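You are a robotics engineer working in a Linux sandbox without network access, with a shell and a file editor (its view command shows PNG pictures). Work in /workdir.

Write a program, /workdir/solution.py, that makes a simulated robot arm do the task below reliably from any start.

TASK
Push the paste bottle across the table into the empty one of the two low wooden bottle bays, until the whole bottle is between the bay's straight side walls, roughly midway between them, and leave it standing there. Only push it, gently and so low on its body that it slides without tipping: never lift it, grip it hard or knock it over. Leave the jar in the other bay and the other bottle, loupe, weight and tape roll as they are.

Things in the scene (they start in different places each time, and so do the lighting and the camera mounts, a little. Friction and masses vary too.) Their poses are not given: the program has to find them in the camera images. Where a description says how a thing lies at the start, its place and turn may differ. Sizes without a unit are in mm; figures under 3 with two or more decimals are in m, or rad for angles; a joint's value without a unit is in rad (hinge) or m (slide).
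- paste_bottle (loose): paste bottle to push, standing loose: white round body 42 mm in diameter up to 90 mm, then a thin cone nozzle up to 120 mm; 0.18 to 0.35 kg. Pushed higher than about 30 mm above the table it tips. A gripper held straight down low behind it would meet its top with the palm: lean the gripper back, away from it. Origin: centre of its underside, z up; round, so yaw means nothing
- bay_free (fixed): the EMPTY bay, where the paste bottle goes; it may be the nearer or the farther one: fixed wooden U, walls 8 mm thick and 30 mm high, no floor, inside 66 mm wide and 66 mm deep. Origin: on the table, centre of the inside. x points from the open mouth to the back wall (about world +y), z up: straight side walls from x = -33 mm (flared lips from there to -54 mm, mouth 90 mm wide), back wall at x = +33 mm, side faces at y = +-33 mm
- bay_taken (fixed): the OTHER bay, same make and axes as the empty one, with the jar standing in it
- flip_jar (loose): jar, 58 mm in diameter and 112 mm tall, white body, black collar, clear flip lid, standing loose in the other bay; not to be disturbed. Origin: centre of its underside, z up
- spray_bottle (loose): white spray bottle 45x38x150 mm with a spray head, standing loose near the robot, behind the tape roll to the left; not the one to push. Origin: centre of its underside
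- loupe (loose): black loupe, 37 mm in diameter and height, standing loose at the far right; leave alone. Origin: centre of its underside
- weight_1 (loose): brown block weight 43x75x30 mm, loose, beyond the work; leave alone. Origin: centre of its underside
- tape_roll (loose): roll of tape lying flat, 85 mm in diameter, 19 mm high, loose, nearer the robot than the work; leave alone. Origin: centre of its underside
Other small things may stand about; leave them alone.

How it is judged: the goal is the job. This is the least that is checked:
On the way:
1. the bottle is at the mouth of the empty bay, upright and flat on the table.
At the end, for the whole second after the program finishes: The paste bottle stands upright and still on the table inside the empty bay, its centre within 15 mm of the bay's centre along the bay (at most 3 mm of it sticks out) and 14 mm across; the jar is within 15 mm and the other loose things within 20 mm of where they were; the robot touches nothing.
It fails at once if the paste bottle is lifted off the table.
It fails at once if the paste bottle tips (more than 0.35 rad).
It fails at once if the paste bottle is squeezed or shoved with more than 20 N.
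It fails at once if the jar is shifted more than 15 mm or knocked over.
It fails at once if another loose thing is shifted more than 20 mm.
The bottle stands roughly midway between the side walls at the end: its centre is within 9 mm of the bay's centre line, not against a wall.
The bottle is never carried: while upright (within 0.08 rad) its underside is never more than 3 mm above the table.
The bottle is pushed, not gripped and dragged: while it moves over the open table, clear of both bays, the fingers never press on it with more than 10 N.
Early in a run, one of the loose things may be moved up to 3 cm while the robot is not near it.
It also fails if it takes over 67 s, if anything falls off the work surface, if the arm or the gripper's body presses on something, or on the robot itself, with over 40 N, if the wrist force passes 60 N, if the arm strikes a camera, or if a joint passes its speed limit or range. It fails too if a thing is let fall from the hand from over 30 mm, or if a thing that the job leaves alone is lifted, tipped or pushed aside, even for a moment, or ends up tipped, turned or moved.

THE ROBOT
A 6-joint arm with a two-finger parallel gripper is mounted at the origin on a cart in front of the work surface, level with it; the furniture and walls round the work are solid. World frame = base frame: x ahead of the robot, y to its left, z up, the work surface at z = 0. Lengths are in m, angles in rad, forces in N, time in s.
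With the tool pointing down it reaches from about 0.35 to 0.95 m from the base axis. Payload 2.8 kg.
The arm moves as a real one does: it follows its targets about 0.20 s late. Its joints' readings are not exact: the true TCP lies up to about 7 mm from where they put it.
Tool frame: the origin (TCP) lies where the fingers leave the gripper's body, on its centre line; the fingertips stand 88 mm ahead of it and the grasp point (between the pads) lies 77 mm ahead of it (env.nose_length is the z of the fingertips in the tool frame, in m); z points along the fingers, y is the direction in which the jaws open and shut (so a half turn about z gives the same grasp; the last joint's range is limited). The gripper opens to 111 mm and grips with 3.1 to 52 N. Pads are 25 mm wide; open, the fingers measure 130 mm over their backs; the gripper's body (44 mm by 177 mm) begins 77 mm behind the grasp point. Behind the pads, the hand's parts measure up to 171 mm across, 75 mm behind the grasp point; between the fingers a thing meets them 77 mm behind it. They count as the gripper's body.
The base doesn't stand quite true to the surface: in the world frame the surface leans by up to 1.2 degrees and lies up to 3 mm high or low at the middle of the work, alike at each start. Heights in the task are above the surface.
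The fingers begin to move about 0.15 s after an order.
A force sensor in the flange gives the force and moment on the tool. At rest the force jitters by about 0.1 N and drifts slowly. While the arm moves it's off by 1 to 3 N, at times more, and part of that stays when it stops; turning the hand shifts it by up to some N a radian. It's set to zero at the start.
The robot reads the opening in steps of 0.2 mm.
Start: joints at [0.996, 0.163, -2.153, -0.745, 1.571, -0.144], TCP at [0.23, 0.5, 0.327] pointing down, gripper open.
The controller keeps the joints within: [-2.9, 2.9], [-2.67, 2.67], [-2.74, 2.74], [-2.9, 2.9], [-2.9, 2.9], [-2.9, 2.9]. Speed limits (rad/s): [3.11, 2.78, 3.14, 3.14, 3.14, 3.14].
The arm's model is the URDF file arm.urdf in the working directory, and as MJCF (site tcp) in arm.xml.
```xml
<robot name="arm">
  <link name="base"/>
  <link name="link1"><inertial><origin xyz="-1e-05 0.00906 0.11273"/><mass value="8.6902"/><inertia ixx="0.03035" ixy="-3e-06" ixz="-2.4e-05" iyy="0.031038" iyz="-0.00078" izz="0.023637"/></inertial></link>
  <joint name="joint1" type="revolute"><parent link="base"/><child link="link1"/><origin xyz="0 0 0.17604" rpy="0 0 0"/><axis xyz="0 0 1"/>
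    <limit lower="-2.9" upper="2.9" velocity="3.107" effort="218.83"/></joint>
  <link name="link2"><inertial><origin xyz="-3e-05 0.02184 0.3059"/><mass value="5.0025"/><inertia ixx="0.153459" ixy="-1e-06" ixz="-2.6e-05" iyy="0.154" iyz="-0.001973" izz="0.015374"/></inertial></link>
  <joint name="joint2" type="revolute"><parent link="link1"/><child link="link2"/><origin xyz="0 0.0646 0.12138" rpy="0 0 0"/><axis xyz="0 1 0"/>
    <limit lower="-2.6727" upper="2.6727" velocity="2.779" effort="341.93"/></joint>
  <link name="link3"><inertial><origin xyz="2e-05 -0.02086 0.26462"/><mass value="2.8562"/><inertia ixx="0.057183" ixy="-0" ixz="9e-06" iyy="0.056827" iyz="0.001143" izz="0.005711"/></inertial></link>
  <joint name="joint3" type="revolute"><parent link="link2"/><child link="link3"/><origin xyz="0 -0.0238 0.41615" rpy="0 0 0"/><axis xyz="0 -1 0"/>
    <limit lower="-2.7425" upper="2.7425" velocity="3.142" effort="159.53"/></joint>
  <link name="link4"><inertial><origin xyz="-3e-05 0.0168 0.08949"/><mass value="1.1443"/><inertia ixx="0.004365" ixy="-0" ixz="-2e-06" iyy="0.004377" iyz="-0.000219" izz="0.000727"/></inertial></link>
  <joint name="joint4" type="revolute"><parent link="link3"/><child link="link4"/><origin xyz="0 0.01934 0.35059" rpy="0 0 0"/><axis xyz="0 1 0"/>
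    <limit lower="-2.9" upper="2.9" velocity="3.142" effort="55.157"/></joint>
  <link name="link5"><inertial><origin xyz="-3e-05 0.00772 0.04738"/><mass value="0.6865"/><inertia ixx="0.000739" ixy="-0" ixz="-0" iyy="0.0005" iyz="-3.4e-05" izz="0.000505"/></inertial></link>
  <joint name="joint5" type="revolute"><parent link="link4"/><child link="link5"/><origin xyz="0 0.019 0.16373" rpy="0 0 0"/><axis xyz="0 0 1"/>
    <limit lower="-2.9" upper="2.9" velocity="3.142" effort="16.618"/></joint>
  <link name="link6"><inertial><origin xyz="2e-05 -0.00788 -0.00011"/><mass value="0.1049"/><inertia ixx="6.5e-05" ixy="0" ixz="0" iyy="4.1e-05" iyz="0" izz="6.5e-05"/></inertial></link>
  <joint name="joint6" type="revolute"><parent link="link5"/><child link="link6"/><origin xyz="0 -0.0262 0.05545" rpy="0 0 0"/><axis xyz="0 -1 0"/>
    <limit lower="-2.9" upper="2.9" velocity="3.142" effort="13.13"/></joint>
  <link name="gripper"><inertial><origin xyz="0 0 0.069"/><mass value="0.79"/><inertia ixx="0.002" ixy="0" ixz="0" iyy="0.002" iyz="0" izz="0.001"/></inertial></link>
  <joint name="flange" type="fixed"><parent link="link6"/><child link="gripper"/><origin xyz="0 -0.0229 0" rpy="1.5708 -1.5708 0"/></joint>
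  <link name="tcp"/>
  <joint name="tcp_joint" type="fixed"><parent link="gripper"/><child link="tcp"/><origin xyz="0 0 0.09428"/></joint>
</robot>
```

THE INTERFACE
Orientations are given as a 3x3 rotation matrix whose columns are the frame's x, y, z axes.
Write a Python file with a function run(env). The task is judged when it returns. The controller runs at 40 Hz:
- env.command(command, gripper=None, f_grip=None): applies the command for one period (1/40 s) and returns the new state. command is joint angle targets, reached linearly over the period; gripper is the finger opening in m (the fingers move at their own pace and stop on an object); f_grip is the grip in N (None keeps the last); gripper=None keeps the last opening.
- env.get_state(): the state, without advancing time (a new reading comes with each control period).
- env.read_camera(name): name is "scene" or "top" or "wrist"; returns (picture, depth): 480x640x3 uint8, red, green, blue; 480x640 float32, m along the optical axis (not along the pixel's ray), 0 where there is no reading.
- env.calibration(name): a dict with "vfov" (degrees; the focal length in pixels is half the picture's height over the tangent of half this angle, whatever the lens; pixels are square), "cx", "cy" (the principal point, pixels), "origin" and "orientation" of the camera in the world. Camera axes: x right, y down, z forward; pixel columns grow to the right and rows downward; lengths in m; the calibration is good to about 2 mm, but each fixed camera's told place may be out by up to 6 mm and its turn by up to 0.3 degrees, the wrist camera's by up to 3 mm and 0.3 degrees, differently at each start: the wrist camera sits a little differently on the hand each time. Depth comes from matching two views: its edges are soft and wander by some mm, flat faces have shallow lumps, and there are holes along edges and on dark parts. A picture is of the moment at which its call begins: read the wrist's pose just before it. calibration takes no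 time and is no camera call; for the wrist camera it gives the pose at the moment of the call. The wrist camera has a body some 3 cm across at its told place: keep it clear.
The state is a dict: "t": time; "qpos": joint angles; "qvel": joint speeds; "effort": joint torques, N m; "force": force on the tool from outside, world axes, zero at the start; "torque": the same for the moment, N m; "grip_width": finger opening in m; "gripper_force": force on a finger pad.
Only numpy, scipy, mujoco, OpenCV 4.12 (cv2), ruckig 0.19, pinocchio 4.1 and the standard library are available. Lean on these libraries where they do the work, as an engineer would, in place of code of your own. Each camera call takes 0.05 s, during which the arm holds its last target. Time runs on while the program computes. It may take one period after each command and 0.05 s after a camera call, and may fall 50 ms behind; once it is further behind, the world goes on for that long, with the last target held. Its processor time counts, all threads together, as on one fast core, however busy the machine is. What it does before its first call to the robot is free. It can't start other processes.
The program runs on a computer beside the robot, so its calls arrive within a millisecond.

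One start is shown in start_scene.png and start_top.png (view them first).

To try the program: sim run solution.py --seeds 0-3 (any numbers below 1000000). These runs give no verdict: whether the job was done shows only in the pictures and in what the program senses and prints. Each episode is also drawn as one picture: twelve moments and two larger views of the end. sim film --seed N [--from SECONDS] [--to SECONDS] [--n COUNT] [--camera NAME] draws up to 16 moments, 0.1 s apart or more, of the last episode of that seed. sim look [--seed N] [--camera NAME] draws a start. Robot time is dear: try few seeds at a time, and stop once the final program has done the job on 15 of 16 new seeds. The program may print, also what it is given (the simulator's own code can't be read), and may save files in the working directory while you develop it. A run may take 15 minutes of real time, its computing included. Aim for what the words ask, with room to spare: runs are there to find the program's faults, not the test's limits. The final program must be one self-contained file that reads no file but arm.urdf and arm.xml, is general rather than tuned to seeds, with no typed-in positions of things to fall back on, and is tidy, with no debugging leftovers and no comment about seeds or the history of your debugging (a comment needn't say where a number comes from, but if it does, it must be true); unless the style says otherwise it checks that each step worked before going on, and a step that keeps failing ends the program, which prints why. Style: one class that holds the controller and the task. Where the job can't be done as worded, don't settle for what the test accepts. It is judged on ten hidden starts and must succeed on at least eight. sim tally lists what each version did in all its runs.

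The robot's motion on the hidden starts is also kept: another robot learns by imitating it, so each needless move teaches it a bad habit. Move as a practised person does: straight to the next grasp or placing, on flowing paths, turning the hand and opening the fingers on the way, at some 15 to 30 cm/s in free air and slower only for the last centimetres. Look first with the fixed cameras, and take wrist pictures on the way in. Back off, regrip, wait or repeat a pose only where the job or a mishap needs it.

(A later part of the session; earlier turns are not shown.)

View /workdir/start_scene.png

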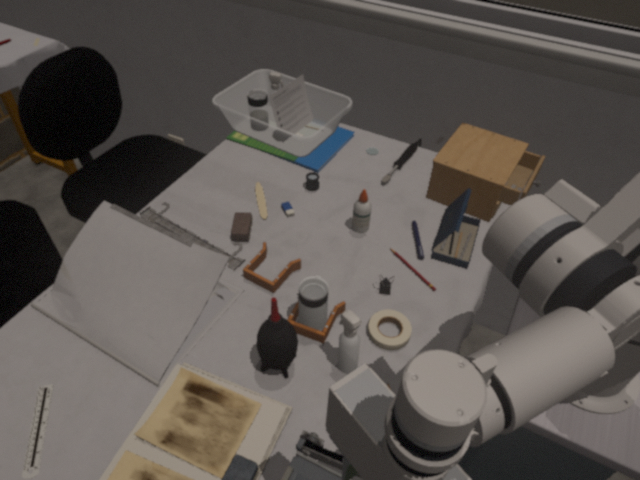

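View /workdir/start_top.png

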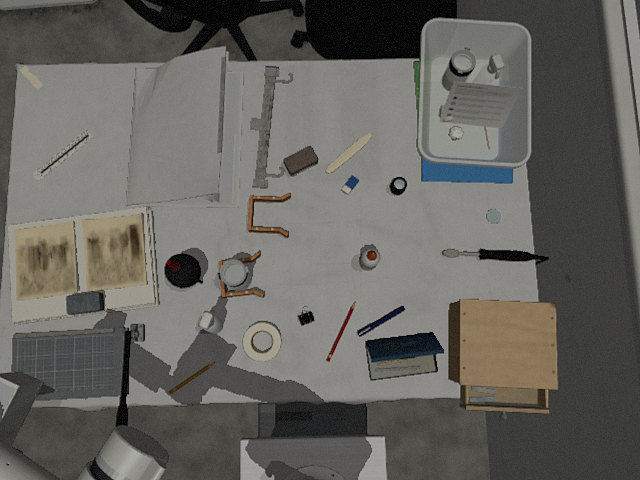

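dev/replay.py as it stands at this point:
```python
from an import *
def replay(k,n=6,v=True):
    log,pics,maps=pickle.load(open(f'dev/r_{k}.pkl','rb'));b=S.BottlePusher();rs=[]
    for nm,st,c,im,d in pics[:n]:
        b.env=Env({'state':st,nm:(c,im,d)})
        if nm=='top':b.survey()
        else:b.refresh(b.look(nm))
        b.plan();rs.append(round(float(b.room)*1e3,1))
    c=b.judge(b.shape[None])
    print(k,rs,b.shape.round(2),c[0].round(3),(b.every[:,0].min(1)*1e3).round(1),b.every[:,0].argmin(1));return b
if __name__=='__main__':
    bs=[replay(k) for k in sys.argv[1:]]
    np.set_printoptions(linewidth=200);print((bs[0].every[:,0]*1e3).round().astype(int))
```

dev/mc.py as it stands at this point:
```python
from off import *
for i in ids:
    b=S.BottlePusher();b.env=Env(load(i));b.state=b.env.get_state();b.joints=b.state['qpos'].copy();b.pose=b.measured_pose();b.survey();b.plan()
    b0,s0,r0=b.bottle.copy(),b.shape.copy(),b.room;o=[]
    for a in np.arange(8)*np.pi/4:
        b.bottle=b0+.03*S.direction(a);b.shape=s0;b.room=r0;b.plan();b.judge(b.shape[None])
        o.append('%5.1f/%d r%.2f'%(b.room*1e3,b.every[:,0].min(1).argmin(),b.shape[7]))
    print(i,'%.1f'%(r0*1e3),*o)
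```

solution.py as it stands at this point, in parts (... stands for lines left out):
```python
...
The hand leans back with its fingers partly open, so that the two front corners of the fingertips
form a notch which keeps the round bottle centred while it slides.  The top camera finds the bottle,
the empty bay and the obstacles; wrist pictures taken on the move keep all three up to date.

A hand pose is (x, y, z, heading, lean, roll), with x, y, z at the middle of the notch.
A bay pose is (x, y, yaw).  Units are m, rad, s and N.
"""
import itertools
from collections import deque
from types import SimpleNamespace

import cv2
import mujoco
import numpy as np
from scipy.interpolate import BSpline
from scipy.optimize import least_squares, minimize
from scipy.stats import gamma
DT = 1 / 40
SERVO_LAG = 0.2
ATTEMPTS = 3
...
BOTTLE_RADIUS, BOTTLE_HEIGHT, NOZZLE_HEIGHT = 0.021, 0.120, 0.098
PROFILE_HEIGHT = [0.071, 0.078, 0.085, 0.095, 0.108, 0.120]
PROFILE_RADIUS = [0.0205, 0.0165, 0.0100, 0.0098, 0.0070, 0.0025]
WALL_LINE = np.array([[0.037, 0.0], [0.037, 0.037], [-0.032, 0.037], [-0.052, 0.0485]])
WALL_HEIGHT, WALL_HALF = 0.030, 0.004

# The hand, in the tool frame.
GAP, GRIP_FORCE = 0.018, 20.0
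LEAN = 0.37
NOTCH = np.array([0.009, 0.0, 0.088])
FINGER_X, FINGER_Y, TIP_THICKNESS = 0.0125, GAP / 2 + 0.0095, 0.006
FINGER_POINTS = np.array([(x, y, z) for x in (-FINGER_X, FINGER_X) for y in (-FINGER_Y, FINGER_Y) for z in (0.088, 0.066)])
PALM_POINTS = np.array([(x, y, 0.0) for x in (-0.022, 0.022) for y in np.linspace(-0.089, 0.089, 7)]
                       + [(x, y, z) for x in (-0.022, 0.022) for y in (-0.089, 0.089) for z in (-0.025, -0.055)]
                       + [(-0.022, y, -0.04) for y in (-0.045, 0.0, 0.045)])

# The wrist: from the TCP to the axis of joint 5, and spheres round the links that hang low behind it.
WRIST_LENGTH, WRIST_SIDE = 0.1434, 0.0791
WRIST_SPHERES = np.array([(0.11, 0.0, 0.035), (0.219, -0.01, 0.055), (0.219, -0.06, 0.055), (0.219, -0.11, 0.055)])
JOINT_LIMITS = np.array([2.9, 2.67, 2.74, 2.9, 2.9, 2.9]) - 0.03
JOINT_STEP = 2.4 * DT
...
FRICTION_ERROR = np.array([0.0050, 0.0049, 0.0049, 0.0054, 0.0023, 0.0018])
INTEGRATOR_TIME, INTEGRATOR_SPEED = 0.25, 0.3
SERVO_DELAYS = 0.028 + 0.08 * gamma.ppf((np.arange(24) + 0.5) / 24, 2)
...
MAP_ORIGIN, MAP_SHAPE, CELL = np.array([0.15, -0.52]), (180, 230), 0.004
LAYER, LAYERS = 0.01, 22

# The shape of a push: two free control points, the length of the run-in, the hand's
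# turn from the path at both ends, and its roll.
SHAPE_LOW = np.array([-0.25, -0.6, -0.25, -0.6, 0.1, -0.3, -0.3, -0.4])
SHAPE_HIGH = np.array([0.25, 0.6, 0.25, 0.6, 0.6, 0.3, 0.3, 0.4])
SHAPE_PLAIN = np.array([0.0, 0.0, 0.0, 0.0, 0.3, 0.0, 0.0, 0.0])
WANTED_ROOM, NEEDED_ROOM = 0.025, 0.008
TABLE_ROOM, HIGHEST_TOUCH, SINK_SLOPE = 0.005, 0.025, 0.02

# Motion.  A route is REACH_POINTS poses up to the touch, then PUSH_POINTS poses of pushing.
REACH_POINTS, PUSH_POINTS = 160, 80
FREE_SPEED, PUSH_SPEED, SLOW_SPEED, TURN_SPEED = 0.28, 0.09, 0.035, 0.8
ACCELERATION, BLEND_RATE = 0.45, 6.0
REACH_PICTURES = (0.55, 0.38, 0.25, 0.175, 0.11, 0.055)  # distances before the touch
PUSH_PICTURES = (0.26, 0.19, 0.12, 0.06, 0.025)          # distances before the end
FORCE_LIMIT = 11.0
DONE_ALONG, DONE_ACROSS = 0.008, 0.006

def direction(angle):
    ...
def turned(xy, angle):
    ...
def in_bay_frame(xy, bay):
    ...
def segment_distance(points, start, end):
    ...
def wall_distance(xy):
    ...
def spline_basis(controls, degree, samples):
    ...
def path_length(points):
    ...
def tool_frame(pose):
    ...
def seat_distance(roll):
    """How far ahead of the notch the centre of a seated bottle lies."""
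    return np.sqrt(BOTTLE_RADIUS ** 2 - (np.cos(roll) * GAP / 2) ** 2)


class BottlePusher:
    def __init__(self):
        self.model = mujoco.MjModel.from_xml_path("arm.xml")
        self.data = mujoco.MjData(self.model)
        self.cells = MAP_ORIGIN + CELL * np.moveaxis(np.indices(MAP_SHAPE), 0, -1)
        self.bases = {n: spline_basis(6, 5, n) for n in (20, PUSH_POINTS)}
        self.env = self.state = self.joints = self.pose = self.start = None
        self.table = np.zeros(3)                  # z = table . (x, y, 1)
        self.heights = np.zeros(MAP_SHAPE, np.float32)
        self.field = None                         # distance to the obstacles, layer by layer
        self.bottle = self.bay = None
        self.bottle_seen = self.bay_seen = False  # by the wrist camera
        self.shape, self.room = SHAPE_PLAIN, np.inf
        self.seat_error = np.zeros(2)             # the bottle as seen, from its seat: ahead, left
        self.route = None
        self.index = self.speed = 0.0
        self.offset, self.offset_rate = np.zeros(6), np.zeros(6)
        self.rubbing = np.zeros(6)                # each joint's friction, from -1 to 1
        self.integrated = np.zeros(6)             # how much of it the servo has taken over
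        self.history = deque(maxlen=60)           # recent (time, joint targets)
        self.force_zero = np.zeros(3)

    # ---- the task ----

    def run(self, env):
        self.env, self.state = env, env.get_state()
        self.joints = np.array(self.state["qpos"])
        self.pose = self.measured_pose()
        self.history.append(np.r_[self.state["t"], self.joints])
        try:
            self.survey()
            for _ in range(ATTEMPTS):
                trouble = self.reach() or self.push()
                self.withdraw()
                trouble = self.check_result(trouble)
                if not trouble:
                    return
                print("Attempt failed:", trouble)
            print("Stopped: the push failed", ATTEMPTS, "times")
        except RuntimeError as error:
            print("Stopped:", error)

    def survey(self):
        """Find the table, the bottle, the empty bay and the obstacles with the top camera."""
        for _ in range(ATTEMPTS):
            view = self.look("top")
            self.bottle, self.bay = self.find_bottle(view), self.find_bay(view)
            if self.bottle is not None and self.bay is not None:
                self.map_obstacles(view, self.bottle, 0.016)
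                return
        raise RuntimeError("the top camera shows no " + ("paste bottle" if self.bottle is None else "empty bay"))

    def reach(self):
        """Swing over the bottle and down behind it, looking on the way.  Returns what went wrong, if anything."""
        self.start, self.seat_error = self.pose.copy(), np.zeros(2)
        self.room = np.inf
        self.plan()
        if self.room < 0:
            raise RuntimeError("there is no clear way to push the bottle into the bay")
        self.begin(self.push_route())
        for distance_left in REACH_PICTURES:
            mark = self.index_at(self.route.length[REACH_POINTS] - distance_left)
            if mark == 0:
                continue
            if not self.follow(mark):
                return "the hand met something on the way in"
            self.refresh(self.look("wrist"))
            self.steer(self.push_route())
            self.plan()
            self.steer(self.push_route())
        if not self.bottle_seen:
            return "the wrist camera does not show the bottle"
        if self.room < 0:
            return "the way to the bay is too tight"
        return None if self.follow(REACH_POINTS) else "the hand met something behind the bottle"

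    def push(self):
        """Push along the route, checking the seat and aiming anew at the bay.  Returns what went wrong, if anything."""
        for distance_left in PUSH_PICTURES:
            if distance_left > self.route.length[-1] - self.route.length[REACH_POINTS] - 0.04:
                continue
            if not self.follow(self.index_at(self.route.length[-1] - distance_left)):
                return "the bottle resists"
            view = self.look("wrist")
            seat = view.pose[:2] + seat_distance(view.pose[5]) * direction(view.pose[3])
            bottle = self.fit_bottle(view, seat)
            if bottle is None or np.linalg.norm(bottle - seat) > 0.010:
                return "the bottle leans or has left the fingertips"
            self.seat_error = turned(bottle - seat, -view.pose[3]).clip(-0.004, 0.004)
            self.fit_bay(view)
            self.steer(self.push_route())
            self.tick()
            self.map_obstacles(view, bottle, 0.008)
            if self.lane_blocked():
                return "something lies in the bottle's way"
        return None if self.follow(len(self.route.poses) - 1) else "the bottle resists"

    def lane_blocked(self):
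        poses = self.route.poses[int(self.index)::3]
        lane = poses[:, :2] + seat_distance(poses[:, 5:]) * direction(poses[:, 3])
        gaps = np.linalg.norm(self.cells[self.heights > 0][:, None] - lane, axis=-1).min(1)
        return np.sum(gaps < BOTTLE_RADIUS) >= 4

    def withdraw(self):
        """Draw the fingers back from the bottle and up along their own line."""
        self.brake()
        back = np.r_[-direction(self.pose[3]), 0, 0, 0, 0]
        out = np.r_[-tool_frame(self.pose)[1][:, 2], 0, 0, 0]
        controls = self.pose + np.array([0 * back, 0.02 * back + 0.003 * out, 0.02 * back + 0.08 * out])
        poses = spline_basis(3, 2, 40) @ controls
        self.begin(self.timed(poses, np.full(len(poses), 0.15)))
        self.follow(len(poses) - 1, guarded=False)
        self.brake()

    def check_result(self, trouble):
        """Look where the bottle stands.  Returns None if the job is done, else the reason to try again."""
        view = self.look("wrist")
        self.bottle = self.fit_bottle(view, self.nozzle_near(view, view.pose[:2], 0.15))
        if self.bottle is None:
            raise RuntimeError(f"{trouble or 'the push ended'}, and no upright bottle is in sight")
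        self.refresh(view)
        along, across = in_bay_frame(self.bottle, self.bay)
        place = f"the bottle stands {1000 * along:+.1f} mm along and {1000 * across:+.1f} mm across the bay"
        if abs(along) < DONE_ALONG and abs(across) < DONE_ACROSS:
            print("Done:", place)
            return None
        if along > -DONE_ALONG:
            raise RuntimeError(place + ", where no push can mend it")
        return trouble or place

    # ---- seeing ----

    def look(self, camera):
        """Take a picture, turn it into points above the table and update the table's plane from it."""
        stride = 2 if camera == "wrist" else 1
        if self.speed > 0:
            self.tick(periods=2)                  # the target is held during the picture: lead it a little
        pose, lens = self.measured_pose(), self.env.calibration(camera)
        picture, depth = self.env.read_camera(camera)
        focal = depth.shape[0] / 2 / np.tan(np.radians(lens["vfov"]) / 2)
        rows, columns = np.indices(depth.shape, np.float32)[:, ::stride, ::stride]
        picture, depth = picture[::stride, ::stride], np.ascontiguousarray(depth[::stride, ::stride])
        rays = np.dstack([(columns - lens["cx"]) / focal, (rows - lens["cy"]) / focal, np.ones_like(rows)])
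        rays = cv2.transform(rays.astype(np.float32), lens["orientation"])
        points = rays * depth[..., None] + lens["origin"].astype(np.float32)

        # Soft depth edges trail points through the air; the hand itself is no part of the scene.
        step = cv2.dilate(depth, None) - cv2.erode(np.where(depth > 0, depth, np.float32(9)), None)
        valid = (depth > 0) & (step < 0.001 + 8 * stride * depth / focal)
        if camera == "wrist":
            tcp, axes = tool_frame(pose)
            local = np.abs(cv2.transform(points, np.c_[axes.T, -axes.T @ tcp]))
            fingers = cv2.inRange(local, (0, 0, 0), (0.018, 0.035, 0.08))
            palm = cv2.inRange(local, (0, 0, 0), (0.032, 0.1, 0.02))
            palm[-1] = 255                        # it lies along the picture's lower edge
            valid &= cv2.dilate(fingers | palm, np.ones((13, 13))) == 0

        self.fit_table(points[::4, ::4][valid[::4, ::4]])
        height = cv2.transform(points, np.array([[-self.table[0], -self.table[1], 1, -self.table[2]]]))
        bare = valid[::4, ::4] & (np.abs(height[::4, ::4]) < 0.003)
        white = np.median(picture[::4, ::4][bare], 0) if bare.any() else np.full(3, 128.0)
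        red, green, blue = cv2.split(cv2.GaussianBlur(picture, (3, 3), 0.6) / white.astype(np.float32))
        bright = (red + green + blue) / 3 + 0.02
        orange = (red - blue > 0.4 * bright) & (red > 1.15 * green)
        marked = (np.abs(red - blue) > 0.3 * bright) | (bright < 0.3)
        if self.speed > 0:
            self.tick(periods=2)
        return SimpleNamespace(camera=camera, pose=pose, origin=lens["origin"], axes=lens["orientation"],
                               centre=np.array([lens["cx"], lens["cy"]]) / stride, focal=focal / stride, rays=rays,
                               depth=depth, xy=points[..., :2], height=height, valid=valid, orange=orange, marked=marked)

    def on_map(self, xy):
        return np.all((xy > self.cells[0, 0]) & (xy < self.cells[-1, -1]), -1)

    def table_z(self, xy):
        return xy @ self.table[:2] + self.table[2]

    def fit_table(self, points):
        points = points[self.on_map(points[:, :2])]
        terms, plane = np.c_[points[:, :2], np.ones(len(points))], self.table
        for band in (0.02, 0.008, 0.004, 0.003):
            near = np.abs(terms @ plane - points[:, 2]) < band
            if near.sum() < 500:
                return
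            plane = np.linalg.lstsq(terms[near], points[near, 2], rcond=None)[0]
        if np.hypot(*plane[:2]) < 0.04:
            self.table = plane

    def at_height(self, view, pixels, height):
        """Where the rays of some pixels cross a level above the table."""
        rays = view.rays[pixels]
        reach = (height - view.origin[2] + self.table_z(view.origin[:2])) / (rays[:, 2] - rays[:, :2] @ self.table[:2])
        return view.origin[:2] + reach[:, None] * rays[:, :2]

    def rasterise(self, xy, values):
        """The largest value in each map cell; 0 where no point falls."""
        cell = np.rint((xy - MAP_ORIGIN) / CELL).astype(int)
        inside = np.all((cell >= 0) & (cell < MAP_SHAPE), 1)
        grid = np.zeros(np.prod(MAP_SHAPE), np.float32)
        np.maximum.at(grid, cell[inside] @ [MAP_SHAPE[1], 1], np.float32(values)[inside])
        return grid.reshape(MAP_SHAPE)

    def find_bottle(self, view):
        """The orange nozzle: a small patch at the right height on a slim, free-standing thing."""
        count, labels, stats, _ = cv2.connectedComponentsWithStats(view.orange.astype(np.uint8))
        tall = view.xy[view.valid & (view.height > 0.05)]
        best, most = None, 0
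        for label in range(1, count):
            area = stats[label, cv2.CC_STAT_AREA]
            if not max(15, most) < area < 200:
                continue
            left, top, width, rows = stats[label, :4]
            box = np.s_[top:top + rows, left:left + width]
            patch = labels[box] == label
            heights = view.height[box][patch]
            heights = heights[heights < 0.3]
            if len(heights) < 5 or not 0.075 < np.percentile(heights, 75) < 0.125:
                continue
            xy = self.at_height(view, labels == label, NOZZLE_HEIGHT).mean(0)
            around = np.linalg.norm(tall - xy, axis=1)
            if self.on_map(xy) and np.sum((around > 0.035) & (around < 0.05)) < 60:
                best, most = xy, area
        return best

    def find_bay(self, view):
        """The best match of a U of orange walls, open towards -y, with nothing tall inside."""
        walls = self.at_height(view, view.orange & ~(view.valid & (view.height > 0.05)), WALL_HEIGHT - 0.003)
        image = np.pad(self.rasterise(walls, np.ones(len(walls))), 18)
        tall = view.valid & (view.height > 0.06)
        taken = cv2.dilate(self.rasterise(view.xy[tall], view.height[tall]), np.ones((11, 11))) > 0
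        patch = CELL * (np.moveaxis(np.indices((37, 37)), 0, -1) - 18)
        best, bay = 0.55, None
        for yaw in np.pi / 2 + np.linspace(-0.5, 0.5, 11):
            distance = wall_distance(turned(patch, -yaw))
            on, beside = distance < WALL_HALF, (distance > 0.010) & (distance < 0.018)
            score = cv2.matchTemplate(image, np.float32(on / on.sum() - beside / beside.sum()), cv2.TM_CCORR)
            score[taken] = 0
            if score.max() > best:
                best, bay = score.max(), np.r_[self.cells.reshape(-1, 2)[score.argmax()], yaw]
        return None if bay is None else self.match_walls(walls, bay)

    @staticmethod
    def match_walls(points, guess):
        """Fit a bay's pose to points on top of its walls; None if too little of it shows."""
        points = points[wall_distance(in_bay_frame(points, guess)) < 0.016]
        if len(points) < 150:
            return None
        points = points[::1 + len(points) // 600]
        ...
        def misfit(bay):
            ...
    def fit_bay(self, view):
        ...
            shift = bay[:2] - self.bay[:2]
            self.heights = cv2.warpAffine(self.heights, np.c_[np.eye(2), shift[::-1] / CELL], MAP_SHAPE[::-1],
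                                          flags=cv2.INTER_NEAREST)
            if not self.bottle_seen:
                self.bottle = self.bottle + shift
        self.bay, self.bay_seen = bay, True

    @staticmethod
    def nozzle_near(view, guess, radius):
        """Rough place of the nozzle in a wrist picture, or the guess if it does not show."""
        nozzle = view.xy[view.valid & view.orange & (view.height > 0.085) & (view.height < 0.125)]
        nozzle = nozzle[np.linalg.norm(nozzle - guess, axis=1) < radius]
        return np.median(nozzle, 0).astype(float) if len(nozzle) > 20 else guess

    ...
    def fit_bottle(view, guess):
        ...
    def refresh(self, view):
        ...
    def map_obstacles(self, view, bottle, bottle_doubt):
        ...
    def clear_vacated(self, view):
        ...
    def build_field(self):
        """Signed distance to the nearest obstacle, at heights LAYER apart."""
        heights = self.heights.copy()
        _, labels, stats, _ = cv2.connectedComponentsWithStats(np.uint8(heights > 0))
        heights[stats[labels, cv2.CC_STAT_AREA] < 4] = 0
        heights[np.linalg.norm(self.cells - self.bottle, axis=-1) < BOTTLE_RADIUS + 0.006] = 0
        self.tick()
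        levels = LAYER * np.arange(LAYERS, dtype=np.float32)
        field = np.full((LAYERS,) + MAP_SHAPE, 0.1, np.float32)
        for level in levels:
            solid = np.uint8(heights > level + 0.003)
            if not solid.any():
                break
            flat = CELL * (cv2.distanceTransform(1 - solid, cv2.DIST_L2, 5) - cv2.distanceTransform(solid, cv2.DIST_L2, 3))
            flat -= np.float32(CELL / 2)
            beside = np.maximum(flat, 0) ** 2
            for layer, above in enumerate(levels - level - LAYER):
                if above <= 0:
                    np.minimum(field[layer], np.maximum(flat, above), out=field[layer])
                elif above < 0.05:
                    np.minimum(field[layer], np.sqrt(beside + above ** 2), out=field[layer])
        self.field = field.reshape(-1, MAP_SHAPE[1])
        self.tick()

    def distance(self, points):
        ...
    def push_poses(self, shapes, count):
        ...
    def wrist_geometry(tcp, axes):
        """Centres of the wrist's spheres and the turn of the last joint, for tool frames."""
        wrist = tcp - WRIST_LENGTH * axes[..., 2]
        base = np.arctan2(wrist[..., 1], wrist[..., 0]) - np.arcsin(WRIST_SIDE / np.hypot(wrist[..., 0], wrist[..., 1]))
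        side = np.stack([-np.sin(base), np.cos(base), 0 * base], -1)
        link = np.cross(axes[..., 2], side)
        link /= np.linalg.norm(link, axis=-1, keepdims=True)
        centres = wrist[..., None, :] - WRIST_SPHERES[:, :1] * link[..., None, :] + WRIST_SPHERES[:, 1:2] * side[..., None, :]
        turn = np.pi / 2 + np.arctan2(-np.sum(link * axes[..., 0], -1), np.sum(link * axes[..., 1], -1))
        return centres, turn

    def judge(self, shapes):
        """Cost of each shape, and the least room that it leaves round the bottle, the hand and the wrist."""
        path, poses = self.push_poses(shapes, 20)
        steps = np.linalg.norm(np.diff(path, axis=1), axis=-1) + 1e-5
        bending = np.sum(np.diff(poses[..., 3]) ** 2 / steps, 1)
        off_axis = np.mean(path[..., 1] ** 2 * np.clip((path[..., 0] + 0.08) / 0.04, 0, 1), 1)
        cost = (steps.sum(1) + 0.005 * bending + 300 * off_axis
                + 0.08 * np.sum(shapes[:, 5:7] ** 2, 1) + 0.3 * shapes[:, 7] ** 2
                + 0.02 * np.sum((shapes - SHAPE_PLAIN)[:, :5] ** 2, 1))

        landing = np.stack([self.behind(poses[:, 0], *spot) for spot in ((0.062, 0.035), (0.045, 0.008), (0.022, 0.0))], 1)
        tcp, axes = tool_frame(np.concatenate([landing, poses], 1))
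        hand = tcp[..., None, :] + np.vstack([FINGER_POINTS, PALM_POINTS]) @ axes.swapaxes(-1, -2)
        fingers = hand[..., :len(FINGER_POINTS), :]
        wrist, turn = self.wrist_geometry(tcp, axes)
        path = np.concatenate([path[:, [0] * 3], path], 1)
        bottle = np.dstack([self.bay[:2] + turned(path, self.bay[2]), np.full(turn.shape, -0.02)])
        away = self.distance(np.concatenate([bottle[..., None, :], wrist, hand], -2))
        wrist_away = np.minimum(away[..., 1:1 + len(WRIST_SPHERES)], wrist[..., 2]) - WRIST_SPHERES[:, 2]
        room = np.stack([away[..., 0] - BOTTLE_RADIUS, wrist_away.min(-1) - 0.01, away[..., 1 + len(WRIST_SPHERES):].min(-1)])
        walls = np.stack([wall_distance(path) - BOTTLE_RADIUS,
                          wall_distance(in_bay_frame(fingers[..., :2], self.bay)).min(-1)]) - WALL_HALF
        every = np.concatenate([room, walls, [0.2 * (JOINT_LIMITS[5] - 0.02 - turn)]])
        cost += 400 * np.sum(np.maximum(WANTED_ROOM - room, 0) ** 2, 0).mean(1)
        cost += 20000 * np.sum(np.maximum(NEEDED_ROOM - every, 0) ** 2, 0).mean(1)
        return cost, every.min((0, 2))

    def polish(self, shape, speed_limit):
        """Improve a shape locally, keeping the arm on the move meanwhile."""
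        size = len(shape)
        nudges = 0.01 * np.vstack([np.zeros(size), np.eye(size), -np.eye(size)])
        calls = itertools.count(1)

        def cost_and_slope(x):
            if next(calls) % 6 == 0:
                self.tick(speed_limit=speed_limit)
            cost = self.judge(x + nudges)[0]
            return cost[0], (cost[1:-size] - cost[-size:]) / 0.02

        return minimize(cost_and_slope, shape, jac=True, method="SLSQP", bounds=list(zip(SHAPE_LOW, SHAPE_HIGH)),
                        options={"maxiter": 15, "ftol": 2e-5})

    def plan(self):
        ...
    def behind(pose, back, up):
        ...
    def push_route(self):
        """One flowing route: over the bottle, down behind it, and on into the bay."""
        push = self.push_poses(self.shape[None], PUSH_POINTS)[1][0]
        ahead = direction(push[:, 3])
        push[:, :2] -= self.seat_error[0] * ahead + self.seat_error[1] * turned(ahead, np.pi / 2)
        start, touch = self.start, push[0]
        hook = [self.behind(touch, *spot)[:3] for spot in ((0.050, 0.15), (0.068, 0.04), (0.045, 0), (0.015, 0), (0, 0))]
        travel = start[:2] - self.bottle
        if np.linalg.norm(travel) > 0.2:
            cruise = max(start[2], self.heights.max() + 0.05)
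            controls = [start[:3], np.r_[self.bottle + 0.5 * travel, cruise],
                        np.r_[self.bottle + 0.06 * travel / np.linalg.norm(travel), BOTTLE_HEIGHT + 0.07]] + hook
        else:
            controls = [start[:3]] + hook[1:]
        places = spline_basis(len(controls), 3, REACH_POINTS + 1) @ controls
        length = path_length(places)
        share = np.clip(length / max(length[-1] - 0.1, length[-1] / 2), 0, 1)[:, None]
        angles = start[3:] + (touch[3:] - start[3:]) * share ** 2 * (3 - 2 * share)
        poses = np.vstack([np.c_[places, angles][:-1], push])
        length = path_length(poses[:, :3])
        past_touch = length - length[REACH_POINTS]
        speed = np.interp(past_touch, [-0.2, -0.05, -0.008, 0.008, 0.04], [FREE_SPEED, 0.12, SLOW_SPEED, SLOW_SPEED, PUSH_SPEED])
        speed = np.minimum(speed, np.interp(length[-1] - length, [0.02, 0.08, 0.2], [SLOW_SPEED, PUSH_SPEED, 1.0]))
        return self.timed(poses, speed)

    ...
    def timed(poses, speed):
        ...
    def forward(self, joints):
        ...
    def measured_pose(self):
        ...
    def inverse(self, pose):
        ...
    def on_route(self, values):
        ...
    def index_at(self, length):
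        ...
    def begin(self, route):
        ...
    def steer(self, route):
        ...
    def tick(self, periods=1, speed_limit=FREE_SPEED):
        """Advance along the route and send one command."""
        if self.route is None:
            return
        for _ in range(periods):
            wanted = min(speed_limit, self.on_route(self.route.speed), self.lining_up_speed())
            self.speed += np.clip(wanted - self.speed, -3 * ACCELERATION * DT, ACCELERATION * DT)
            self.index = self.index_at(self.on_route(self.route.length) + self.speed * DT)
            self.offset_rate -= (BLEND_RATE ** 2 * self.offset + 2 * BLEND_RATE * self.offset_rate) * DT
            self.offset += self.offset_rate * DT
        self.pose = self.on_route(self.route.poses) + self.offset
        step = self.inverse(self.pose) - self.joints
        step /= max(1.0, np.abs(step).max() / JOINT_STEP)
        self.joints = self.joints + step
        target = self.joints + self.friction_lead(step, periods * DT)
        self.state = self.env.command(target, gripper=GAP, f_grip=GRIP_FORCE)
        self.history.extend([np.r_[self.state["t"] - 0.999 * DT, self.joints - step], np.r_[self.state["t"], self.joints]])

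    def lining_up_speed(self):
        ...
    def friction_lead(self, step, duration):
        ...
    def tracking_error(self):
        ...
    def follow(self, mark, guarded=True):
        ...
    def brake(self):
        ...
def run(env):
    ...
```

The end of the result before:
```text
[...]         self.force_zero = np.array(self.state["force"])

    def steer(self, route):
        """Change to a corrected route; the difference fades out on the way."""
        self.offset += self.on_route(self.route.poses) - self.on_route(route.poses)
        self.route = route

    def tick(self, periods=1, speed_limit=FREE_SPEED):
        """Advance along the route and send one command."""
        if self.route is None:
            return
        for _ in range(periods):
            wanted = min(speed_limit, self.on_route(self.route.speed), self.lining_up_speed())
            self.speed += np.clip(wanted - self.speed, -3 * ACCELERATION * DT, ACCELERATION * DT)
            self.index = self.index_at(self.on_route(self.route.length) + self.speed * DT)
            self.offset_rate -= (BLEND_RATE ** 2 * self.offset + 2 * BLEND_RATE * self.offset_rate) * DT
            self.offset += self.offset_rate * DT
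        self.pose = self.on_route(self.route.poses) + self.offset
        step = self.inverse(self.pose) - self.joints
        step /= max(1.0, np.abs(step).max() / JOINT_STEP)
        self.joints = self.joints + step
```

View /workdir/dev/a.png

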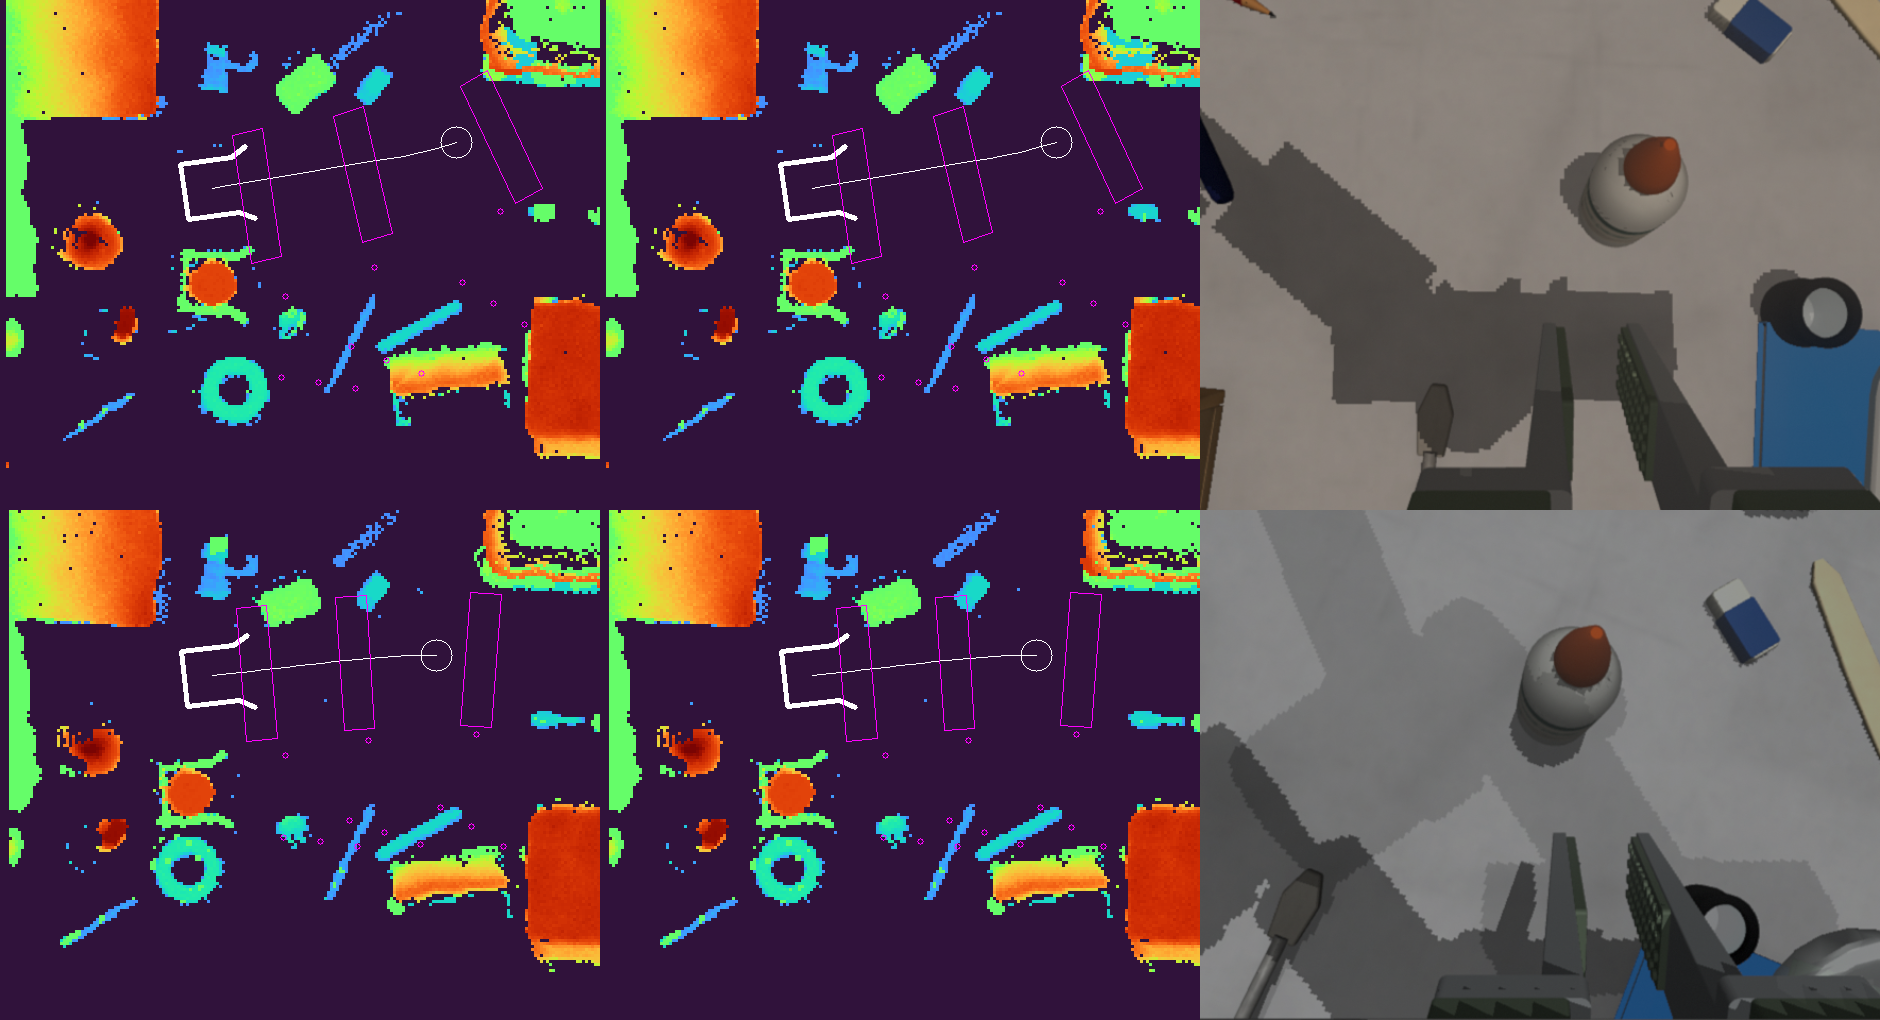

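```bash
cd /workdir; python - <<'E'
s=open('solution.py').read()
def rep(a,b):
    global s
    assert s.count(a)==1,a
    s=s.replace(a,b)
rep('''PALM_POINTS = np.array([(x, y, 0.0) for x in (-0.022, 0.022) for y in np.linspace(-0.089, 0.089, 7)]
                       + [(x, y, z) for x in (-0.022, 0.022) for y in (-0.089, 0.089) for z in (-0.025, -0.055)]''','''PALM_POINTS = np.array([(-0.022, y, 0.0) for y in np.linspace(-0.089, 0.089, 15)]
                       + [(0.022, y, 0.0) for y in np.linspace(-0.089, 0.089, 9)]
                       + [(x, y, 0.0) for x in (-0.007, 0.007) for y in (-0.089, 0.089)]
                       + [(x, y, z) for x in (-0.022, 0.022) for y in (-0.089, 0.089) for z in (-0.02, -0.045)]''')
rep('''WANTED_ROOM, NEEDED''','''SHAPE_GRID = SHAPE_PLAIN + [(0, bow, 0, bow, 0, turn, 0, roll) for bow in np.linspace(-0.3, 0.3, 5)
                            for turn in np.linspace(-0.3, 0.3, 5) for roll in (-0.2, 0, 0.2)]
WANTED_ROOM, NEEDED''')
a=s.index("    def polish(");b=s.index("    @staticmethod\n    def behind")
s=s[:a]+'''    def polish(self, shapes, speed_limit):
        """Improve the best of some shapes, keeping the arm on the move meanwhile.  Returns (cost, room, shape)."""
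        size = shapes.shape[1]
        nudges = 0.01 * np.vstack([np.zeros(size), np.eye(size), -np.eye(size)])
        tried = []

        def cost_and_slope(shape):
            if len(tried) % 4 == 0:
                self.tick(speed_limit=speed_limit)
            cost, room = self.judge(shape + nudges)
            tried.append((cost[0], room[0], tuple(shape)))
            return cost[0], (cost[1:-size] - cost[-size:]) / 0.02

        minimize(cost_and_slope, shapes[self.judge(shapes)[0].argmin()], jac=True, method="SLSQP",
                 bounds=list(zip(SHAPE_LOW, SHAPE_HIGH)), options={"maxiter": 15, "ftol": 5e-5})
        return min(tried)

    def plan(self):
        """Choose the shape of the push; search widely, and slow down for it, if the way has become tight."""
        self.build_field()
        best = self.polish(np.vstack([self.shape, SHAPE_GRID]), FREE_SPEED)
        if best[1] < min(0.75 * NEEDED_ROOM, self.room - 0.002):
            trials = np.random.default_rng(0).uniform(SHAPE_LOW, SHAPE_HIGH, (3, 100, len(SHAPE_PLAIN)))
            best = min([best] + [self.polish(batch, PUSH_SPEED) for batch in 0.7 * trials + 0.3 * SHAPE_PLAIN])
        self.room, self.shape = best[1], np.array(best[2])

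'''+s[b:]
rep("import itertools\n","")
# line lengths
rep('''FINGER_POINTS = np.array([(x, y, z) for x in (-FINGER_X, FINGER_X) for y in (-FINGER_Y, FINGER_Y) for z in (0.088, 0.066)])''','''FINGER_POINTS = np.array([(x, y, z) for x in (-FINGER_X, FINGER_X) for y in (-FINGER_Y, FINGER_Y)
                          for z in (0.088, 0.066)])''')
rep('''depth=depth, xy=points[..., :2], height=height, valid=valid, orange=orange, marked=marked)''','''depth=depth, xy=points[..., :2], height=height, valid=valid,
                               orange=orange, marked=marked)''')
rep('''            flat = CELL * (cv2.distanceTransform(1 - solid, cv2.DIST_L2, 5) - cv2.distanceTransform(solid, cv2.DIST_L2, 3))
            flat -= np.float32(CELL / 2)
''','''            flat = cv2.distanceTransform(1 - solid, cv2.DIST_L2, 5) - cv2.distanceTransform(solid, cv2.DIST_L2, 3)
            flat = CELL * (flat - 0.5)
''')
rep('''        centres = wrist[..., None, :] - WRIST_SPHERES[:, :1] * link[..., None, :] + WRIST_SPHERES[:, 1:2] * side[..., None, :]''','''        centres = wrist[..., None, :] + WRIST_SPHERES[:, :2] @ np.stack([-link, side], -2)''')
rep('''        landing = np.stack([self.behind(poses[:, 0], *spot) for spot in ((0.062, 0.035), (0.045, 0.008), (0.022, 0.0))], 1)''','''        landing = np.stack([self.behind(poses[:, 0], *spot) for spot in LANDING], 1)''')
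rep("path[:, [0] * 3]","path[:, [0] * len(LANDING)]")
rep('''        room = np.stack([away[..., 0] - BOTTLE_RADIUS, wrist_away.min(-1) - 0.01, away[..., 1 + len(WRIST_SPHERES):].min(-1)])''','''        hand_away = away[..., 1 + len(WRIST_SPHERES):]
        room = np.stack([away[..., 0] - BOTTLE_RADIUS, wrist_away.min(-1) - 0.01, hand_away.min(-1)])''')
rep("for spot in ((0.050, 0.15), (0.068, 0.04), (0.045, 0), (0.015, 0), (0, 0))]","for spot in HOOK]")
rep('''REACH_POINTS, PUSH_POINTS = 160, 80
''','''# It comes down in a hook, given as (back, up) from the touch: control points, and places checked for room.
REACH_POINTS, PUSH_POINTS = 160, 80
HOOK = ((0.050, 0.15), (0.068, 0.04), (0.045, 0.0), (0.015, 0.0), (0.0, 0.0))
LANDING = ((0.062, 0.035), (0.045, 0.008), (0.022, 0.0))
''')
rep('''        speed = np.interp(past_touch, [-0.2, -0.05, -0.008, 0.008, 0.04], [FREE''','''        speed = np.interp(past_touch, [-0.2, -0.05, -0.008, 0.008, 0.04],
                          [FREE''')
rep('''        self.history.extend([np.r_[self.state["t"] - 0.999 * DT, self.joints - step], np.r_[self.state["t"], self.joints]])''','''        now = self.state["t"]
        self.history.extend([np.r_[now - 0.999 * DT, self.joints - step], np.r_[now, self.joints]])''')
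rep('''"""Push along the route, checking the seat and aiming anew at the bay.  Returns what went wrong, if anything."""''','''"""Push, checking the seat and aiming anew at the bay.  Returns what went wrong, if anything."""''')
open('solution.py','w').write(s)
E
awk 'length>120' solution.py; sed -i 's/,(b.every.*$/);return b/; /np.set_printoptions/d' dev/replay.py; python dev/replay.py 3362960 3224397 3126668 3366041 3385165 3079161 3376459
sed -i "s/o.append(.*/o.append('%5.1f d%5.2f r%5.2f|'%(b.room*1e3,b.shape[5],b.shape[7]))/" dev/mc.py; OMP_NUM_THREADS=1 python dev/mc.py
```

```text
3362960 [12.0, 12.0, 12.0, 12.0, 11.1, 11.1] [ 0.03 -0.04  0.03 -0.04  0.24 -0.21 -0.06 -0.09] [0.343]
3224397 [11.9, 11.9, 11.9, 12.0, 12.0, 12.0] [ 0.01 -0.02  0.   -0.01  0.29 -0.07 -0.03 -0.03] [0.303]
3126668 [6.4, 7.4, 8.1, 8.1, 6.3, 11.0] [ 0.01 -0.01  0.01 -0.03  0.29 -0.07  0.12  0.01] [0.266]
3366041 [6.1, 6.1, 6.5, 6.5, 6.7, 6.7] [-0.05 -0.02  0.12 -0.12  0.14  0.13  0.05  0.36] [0.379]
3385165 [9.4, 9.4, 9.6, 7.6, 7.5, 8.0] [ 0.06 -0.05 -0.1  -0.09  0.25 -0.3  -0.02 -0.13] [0.355]
3079161 [7.7, 7.7, 7.7, 7.7, 7.7, 7.7] [-0.    0.04 -0.02 -0.06  0.3  -0.3   0.1  -0.04] [0.23]
3376459 [9.9, 10.1, 10.0, 9.8, 9.9, 9.9] [-0.02 -0.09  0.04 -0.28  0.16  0.1   0.07  0.02] [0.323]
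0 11.5  11.4 d-0.10 r-0.09|  11.4 d-0.14 r-0.08|  11.5 d-0.13 r-0.07|  11.6 d-0.12 r-0.05|  11.6 d-0.12 r-0.03|  11.5 d-0.11 r-0.03|   8.0 d-0.01 r-0.06|   8.2 d-0.00 r-0.00|
1 12.0  11.3 d-0.21 r-0.09|  11.8 d-0.16 r-0.05|  12.0 d-0.01 r-0.01|  11.9 d 0.01 r 0.00|  11.8 d 0.01 r 0.00|  11.8 d 0.03 r-0.00|  12.0 d-0.01 r-0.01|  11.9 d-0.17 r-0.06|
2 10.6  10.2 d-0.11 r-0.02|  10.3 d-0.14 r-0.02|  10.5 d-0.11 r-0.02|  10.8 d-0.10 r-0.02|  10.9 d-0.08 r-0.01|  11.1 d-0.09 r-0.01|  10.9 d-0.10 r-0.02|  10.5 d-0.11 r-0.02|
3 11.8  12.0 d 0.00 r 0.00|  11.9 d 0.00 r 0.00|  11.8 d 0.01 r 0.00|  11.7 d 0.05 r 0.00|  11.7 d 0.04 r 0.00|  11.7 d 0.07 r 0.00|  11.8 d 0.01 r 0.00|  11.9 d 0.00 r 0.00|
4 9.4   3.5 d-0.30 r-0.00|   8.4 d-0.30 r-0.12|   8.3 d-0.30 r-0.07|   9.5 d-0.30 r-0.10|  10.0 d-0.23 r-0.05|  10.3 d-0.20 r-0.05|  10.1 d-0.24 r-0.05|   9.3 d-0.30 r-0.10|
5 6.4   8.1 d-0.22 r-0.23|   8.2 d-0.07 r-0.01|   9.1 d 0.05 r-0.02|  10.6 d-0.08 r-0.02|  11.4 d-0.03 r 0.02|  10.7 d-0.09 r-0.01|   9.4 d-0.24 r-0.08|   7.5 d-0.21 r-0.24|
6 10.5  10.2 d-0.16 r-0.05|  10.3 d-0.21 r-0.05|  10.2 d-0.19 r-0.05|  10.5 d-0.14 r-0.04|  10.9 d-0.11 r-0.02|  10.8 d-0.10 r-0.02|  10.7 d-0.09 r-0.03|  10.4 d-0.14 r-0.03|
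7 9.9  10.1 d 0.03 r 0.00|   9.7 d 0.06 r 0.00|   9.4 d 0.13 r 0.01|   9.5 d 0.18 r 0.02|   9.8 d 0.15 r 0.01|  10.0 d 0.09 r 0.01|  10.2 d 0.07 r 0.00|  10.3 d 0.04 r-0.00|
9 11.6  12.0 d 0.00 r 0.00|  11.9 d 0.00 r 0.00|  11.4 d 0.04 r 0.00|  10.9 d 0.08 r 0.00|  11.1 d 0.08 r 0.00|  11.2 d 0.05 r 0.00|  11.6 d 0.04 r 0.00|  11.9 d 0.00 r 0.00|
11 11.1  11.0 d-0.15 r-0.04|  10.9 d-0.10 r-0.00|  10.9 d-0.10 r-0.00|  10.9 d-0.10 r-0.00|  11.0 d-0.08 r 0.01|  11.2 d 0.01 r-0.00|  11.1 d-0.08 r-0.00|  11.0 d-0.11 r-0.02|
13 6.1   6.2 d 0.07 r 0.29|   6.2 d 0.11 r 0.29|   6.2 d 0.13 r 0.29|   6.5 d 0.14 r 0.29|   6.5 d 0.14 r 0.30|   6.1 d 0.12 r 0.29|   6.1 d 0.12 r 0.29|   6.1 d 0.11 r 0.29|
15 10.4  10.3 d-0.14 r-0.07|  10.2 d-0.19 r-0.06|  10.2 d-0.17 r-0.06|  10.4 d-0.14 r-0.05|  10.7 d-0.13 r-0.04|  10.8 d-0.12 r-0.04|  10.8 d-0.14 r-0.07|   7.5 d-0.07 r-0.07|
19 11.4  11.8 d 0.01 r 0.00|  11.5 d 0.05 r 0.00|  11.1 d 0.06 r 0.00|  10.9 d 0.09 r 0.00|  11.0 d 0.06 r 0.00|  11.6 d 0.06 r 0.00|  11.8 d 0.01 r 0.01|  11.9 d 0.03 r 0.00|
20 11.2  11.7 d 0.02 r 0.00|  11.5 d 0.06 r 0.00|  11.2 d 0.07 r 0.00|  10.9 d 0.10 r-0.00|  10.8 d 0.10 r-0.00|  11.3 d 0.02 r 0.01|  11.8 d-0.07 r 0.02|  11.7 d 0.05 r 0.00|
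23 9.1   8.6 d-0.30 r-0.01|   8.1 d-0.30 r-0.01|   8.2 d-0.30 r 0.00|   8.5 d-0.19 r 0.00|   9.3 d-0.18 r 0.00|   9.9 d-0.15 r 0.00|   9.5 d-0.17 r 0.00|   9.2 d-0.19 r 0.00|
25 9.5   8.2 d-0.27 r-0.13|   8.9 d-0.30 r-0.11|   7.3 d-0.27 r-0.13|   9.0 d-0.27 r-0.14|   9.3 d-0.21 r-0.14|   9.1 d-0.22 r-0.15|   7.4 d-0.26 r-0.14|   7.8 d-0.30 r-0.20|
26 11.6  11.1 d 0.03 r-0.04|  10.9 d-0.06 r-0.02|  11.3 d-0.06 r 0.00|  11.9 d-0.00 r 0.00|  12.0 d 0.00 r 0.00|  12.0 d 0.00 r 0.00|  11.6 d-0.07 r-0.01|  11.3 d-0.25 r-0.03|
27 11.6  12.0 d 0.00 r 0.00|  11.8 d 0.00 r 0.00|  11.5 d 0.04 r 0.00|  11.1 d 0.08 r 0.00|  11.1 d 0.08 r 0.00|  11.3 d 0.04 r 0.00|  11.8 d 0.04 r 0.00|  12.0 d 0.00 r 0.00|
28 7.7   7.6 d-0.30 r 0.06|   6.9 d-0.30 r 0.01|   6.7 d-0.30 r-0.02|   7.5 d-0.30 r-0.05|   7.8 d-0.26 r-0.02|   8.2 d-0.22 r-0.01|   8.1 d-0.23 r-0.01|   8.0 d-0.30 r-0.02|
31 9.3   9.8 d 0.13 r 0.00|   9.3 d 0.19 r-0.00|   8.1 d 0.19 r 0.00|   7.0 d 0.30 r 0.00|   7.9 d 0.30 r 0.04|   9.7 d 0.24 r 0.02|  10.1 d 0.16 r 0.01|  10.5 d 0.12 r 0.00|
```

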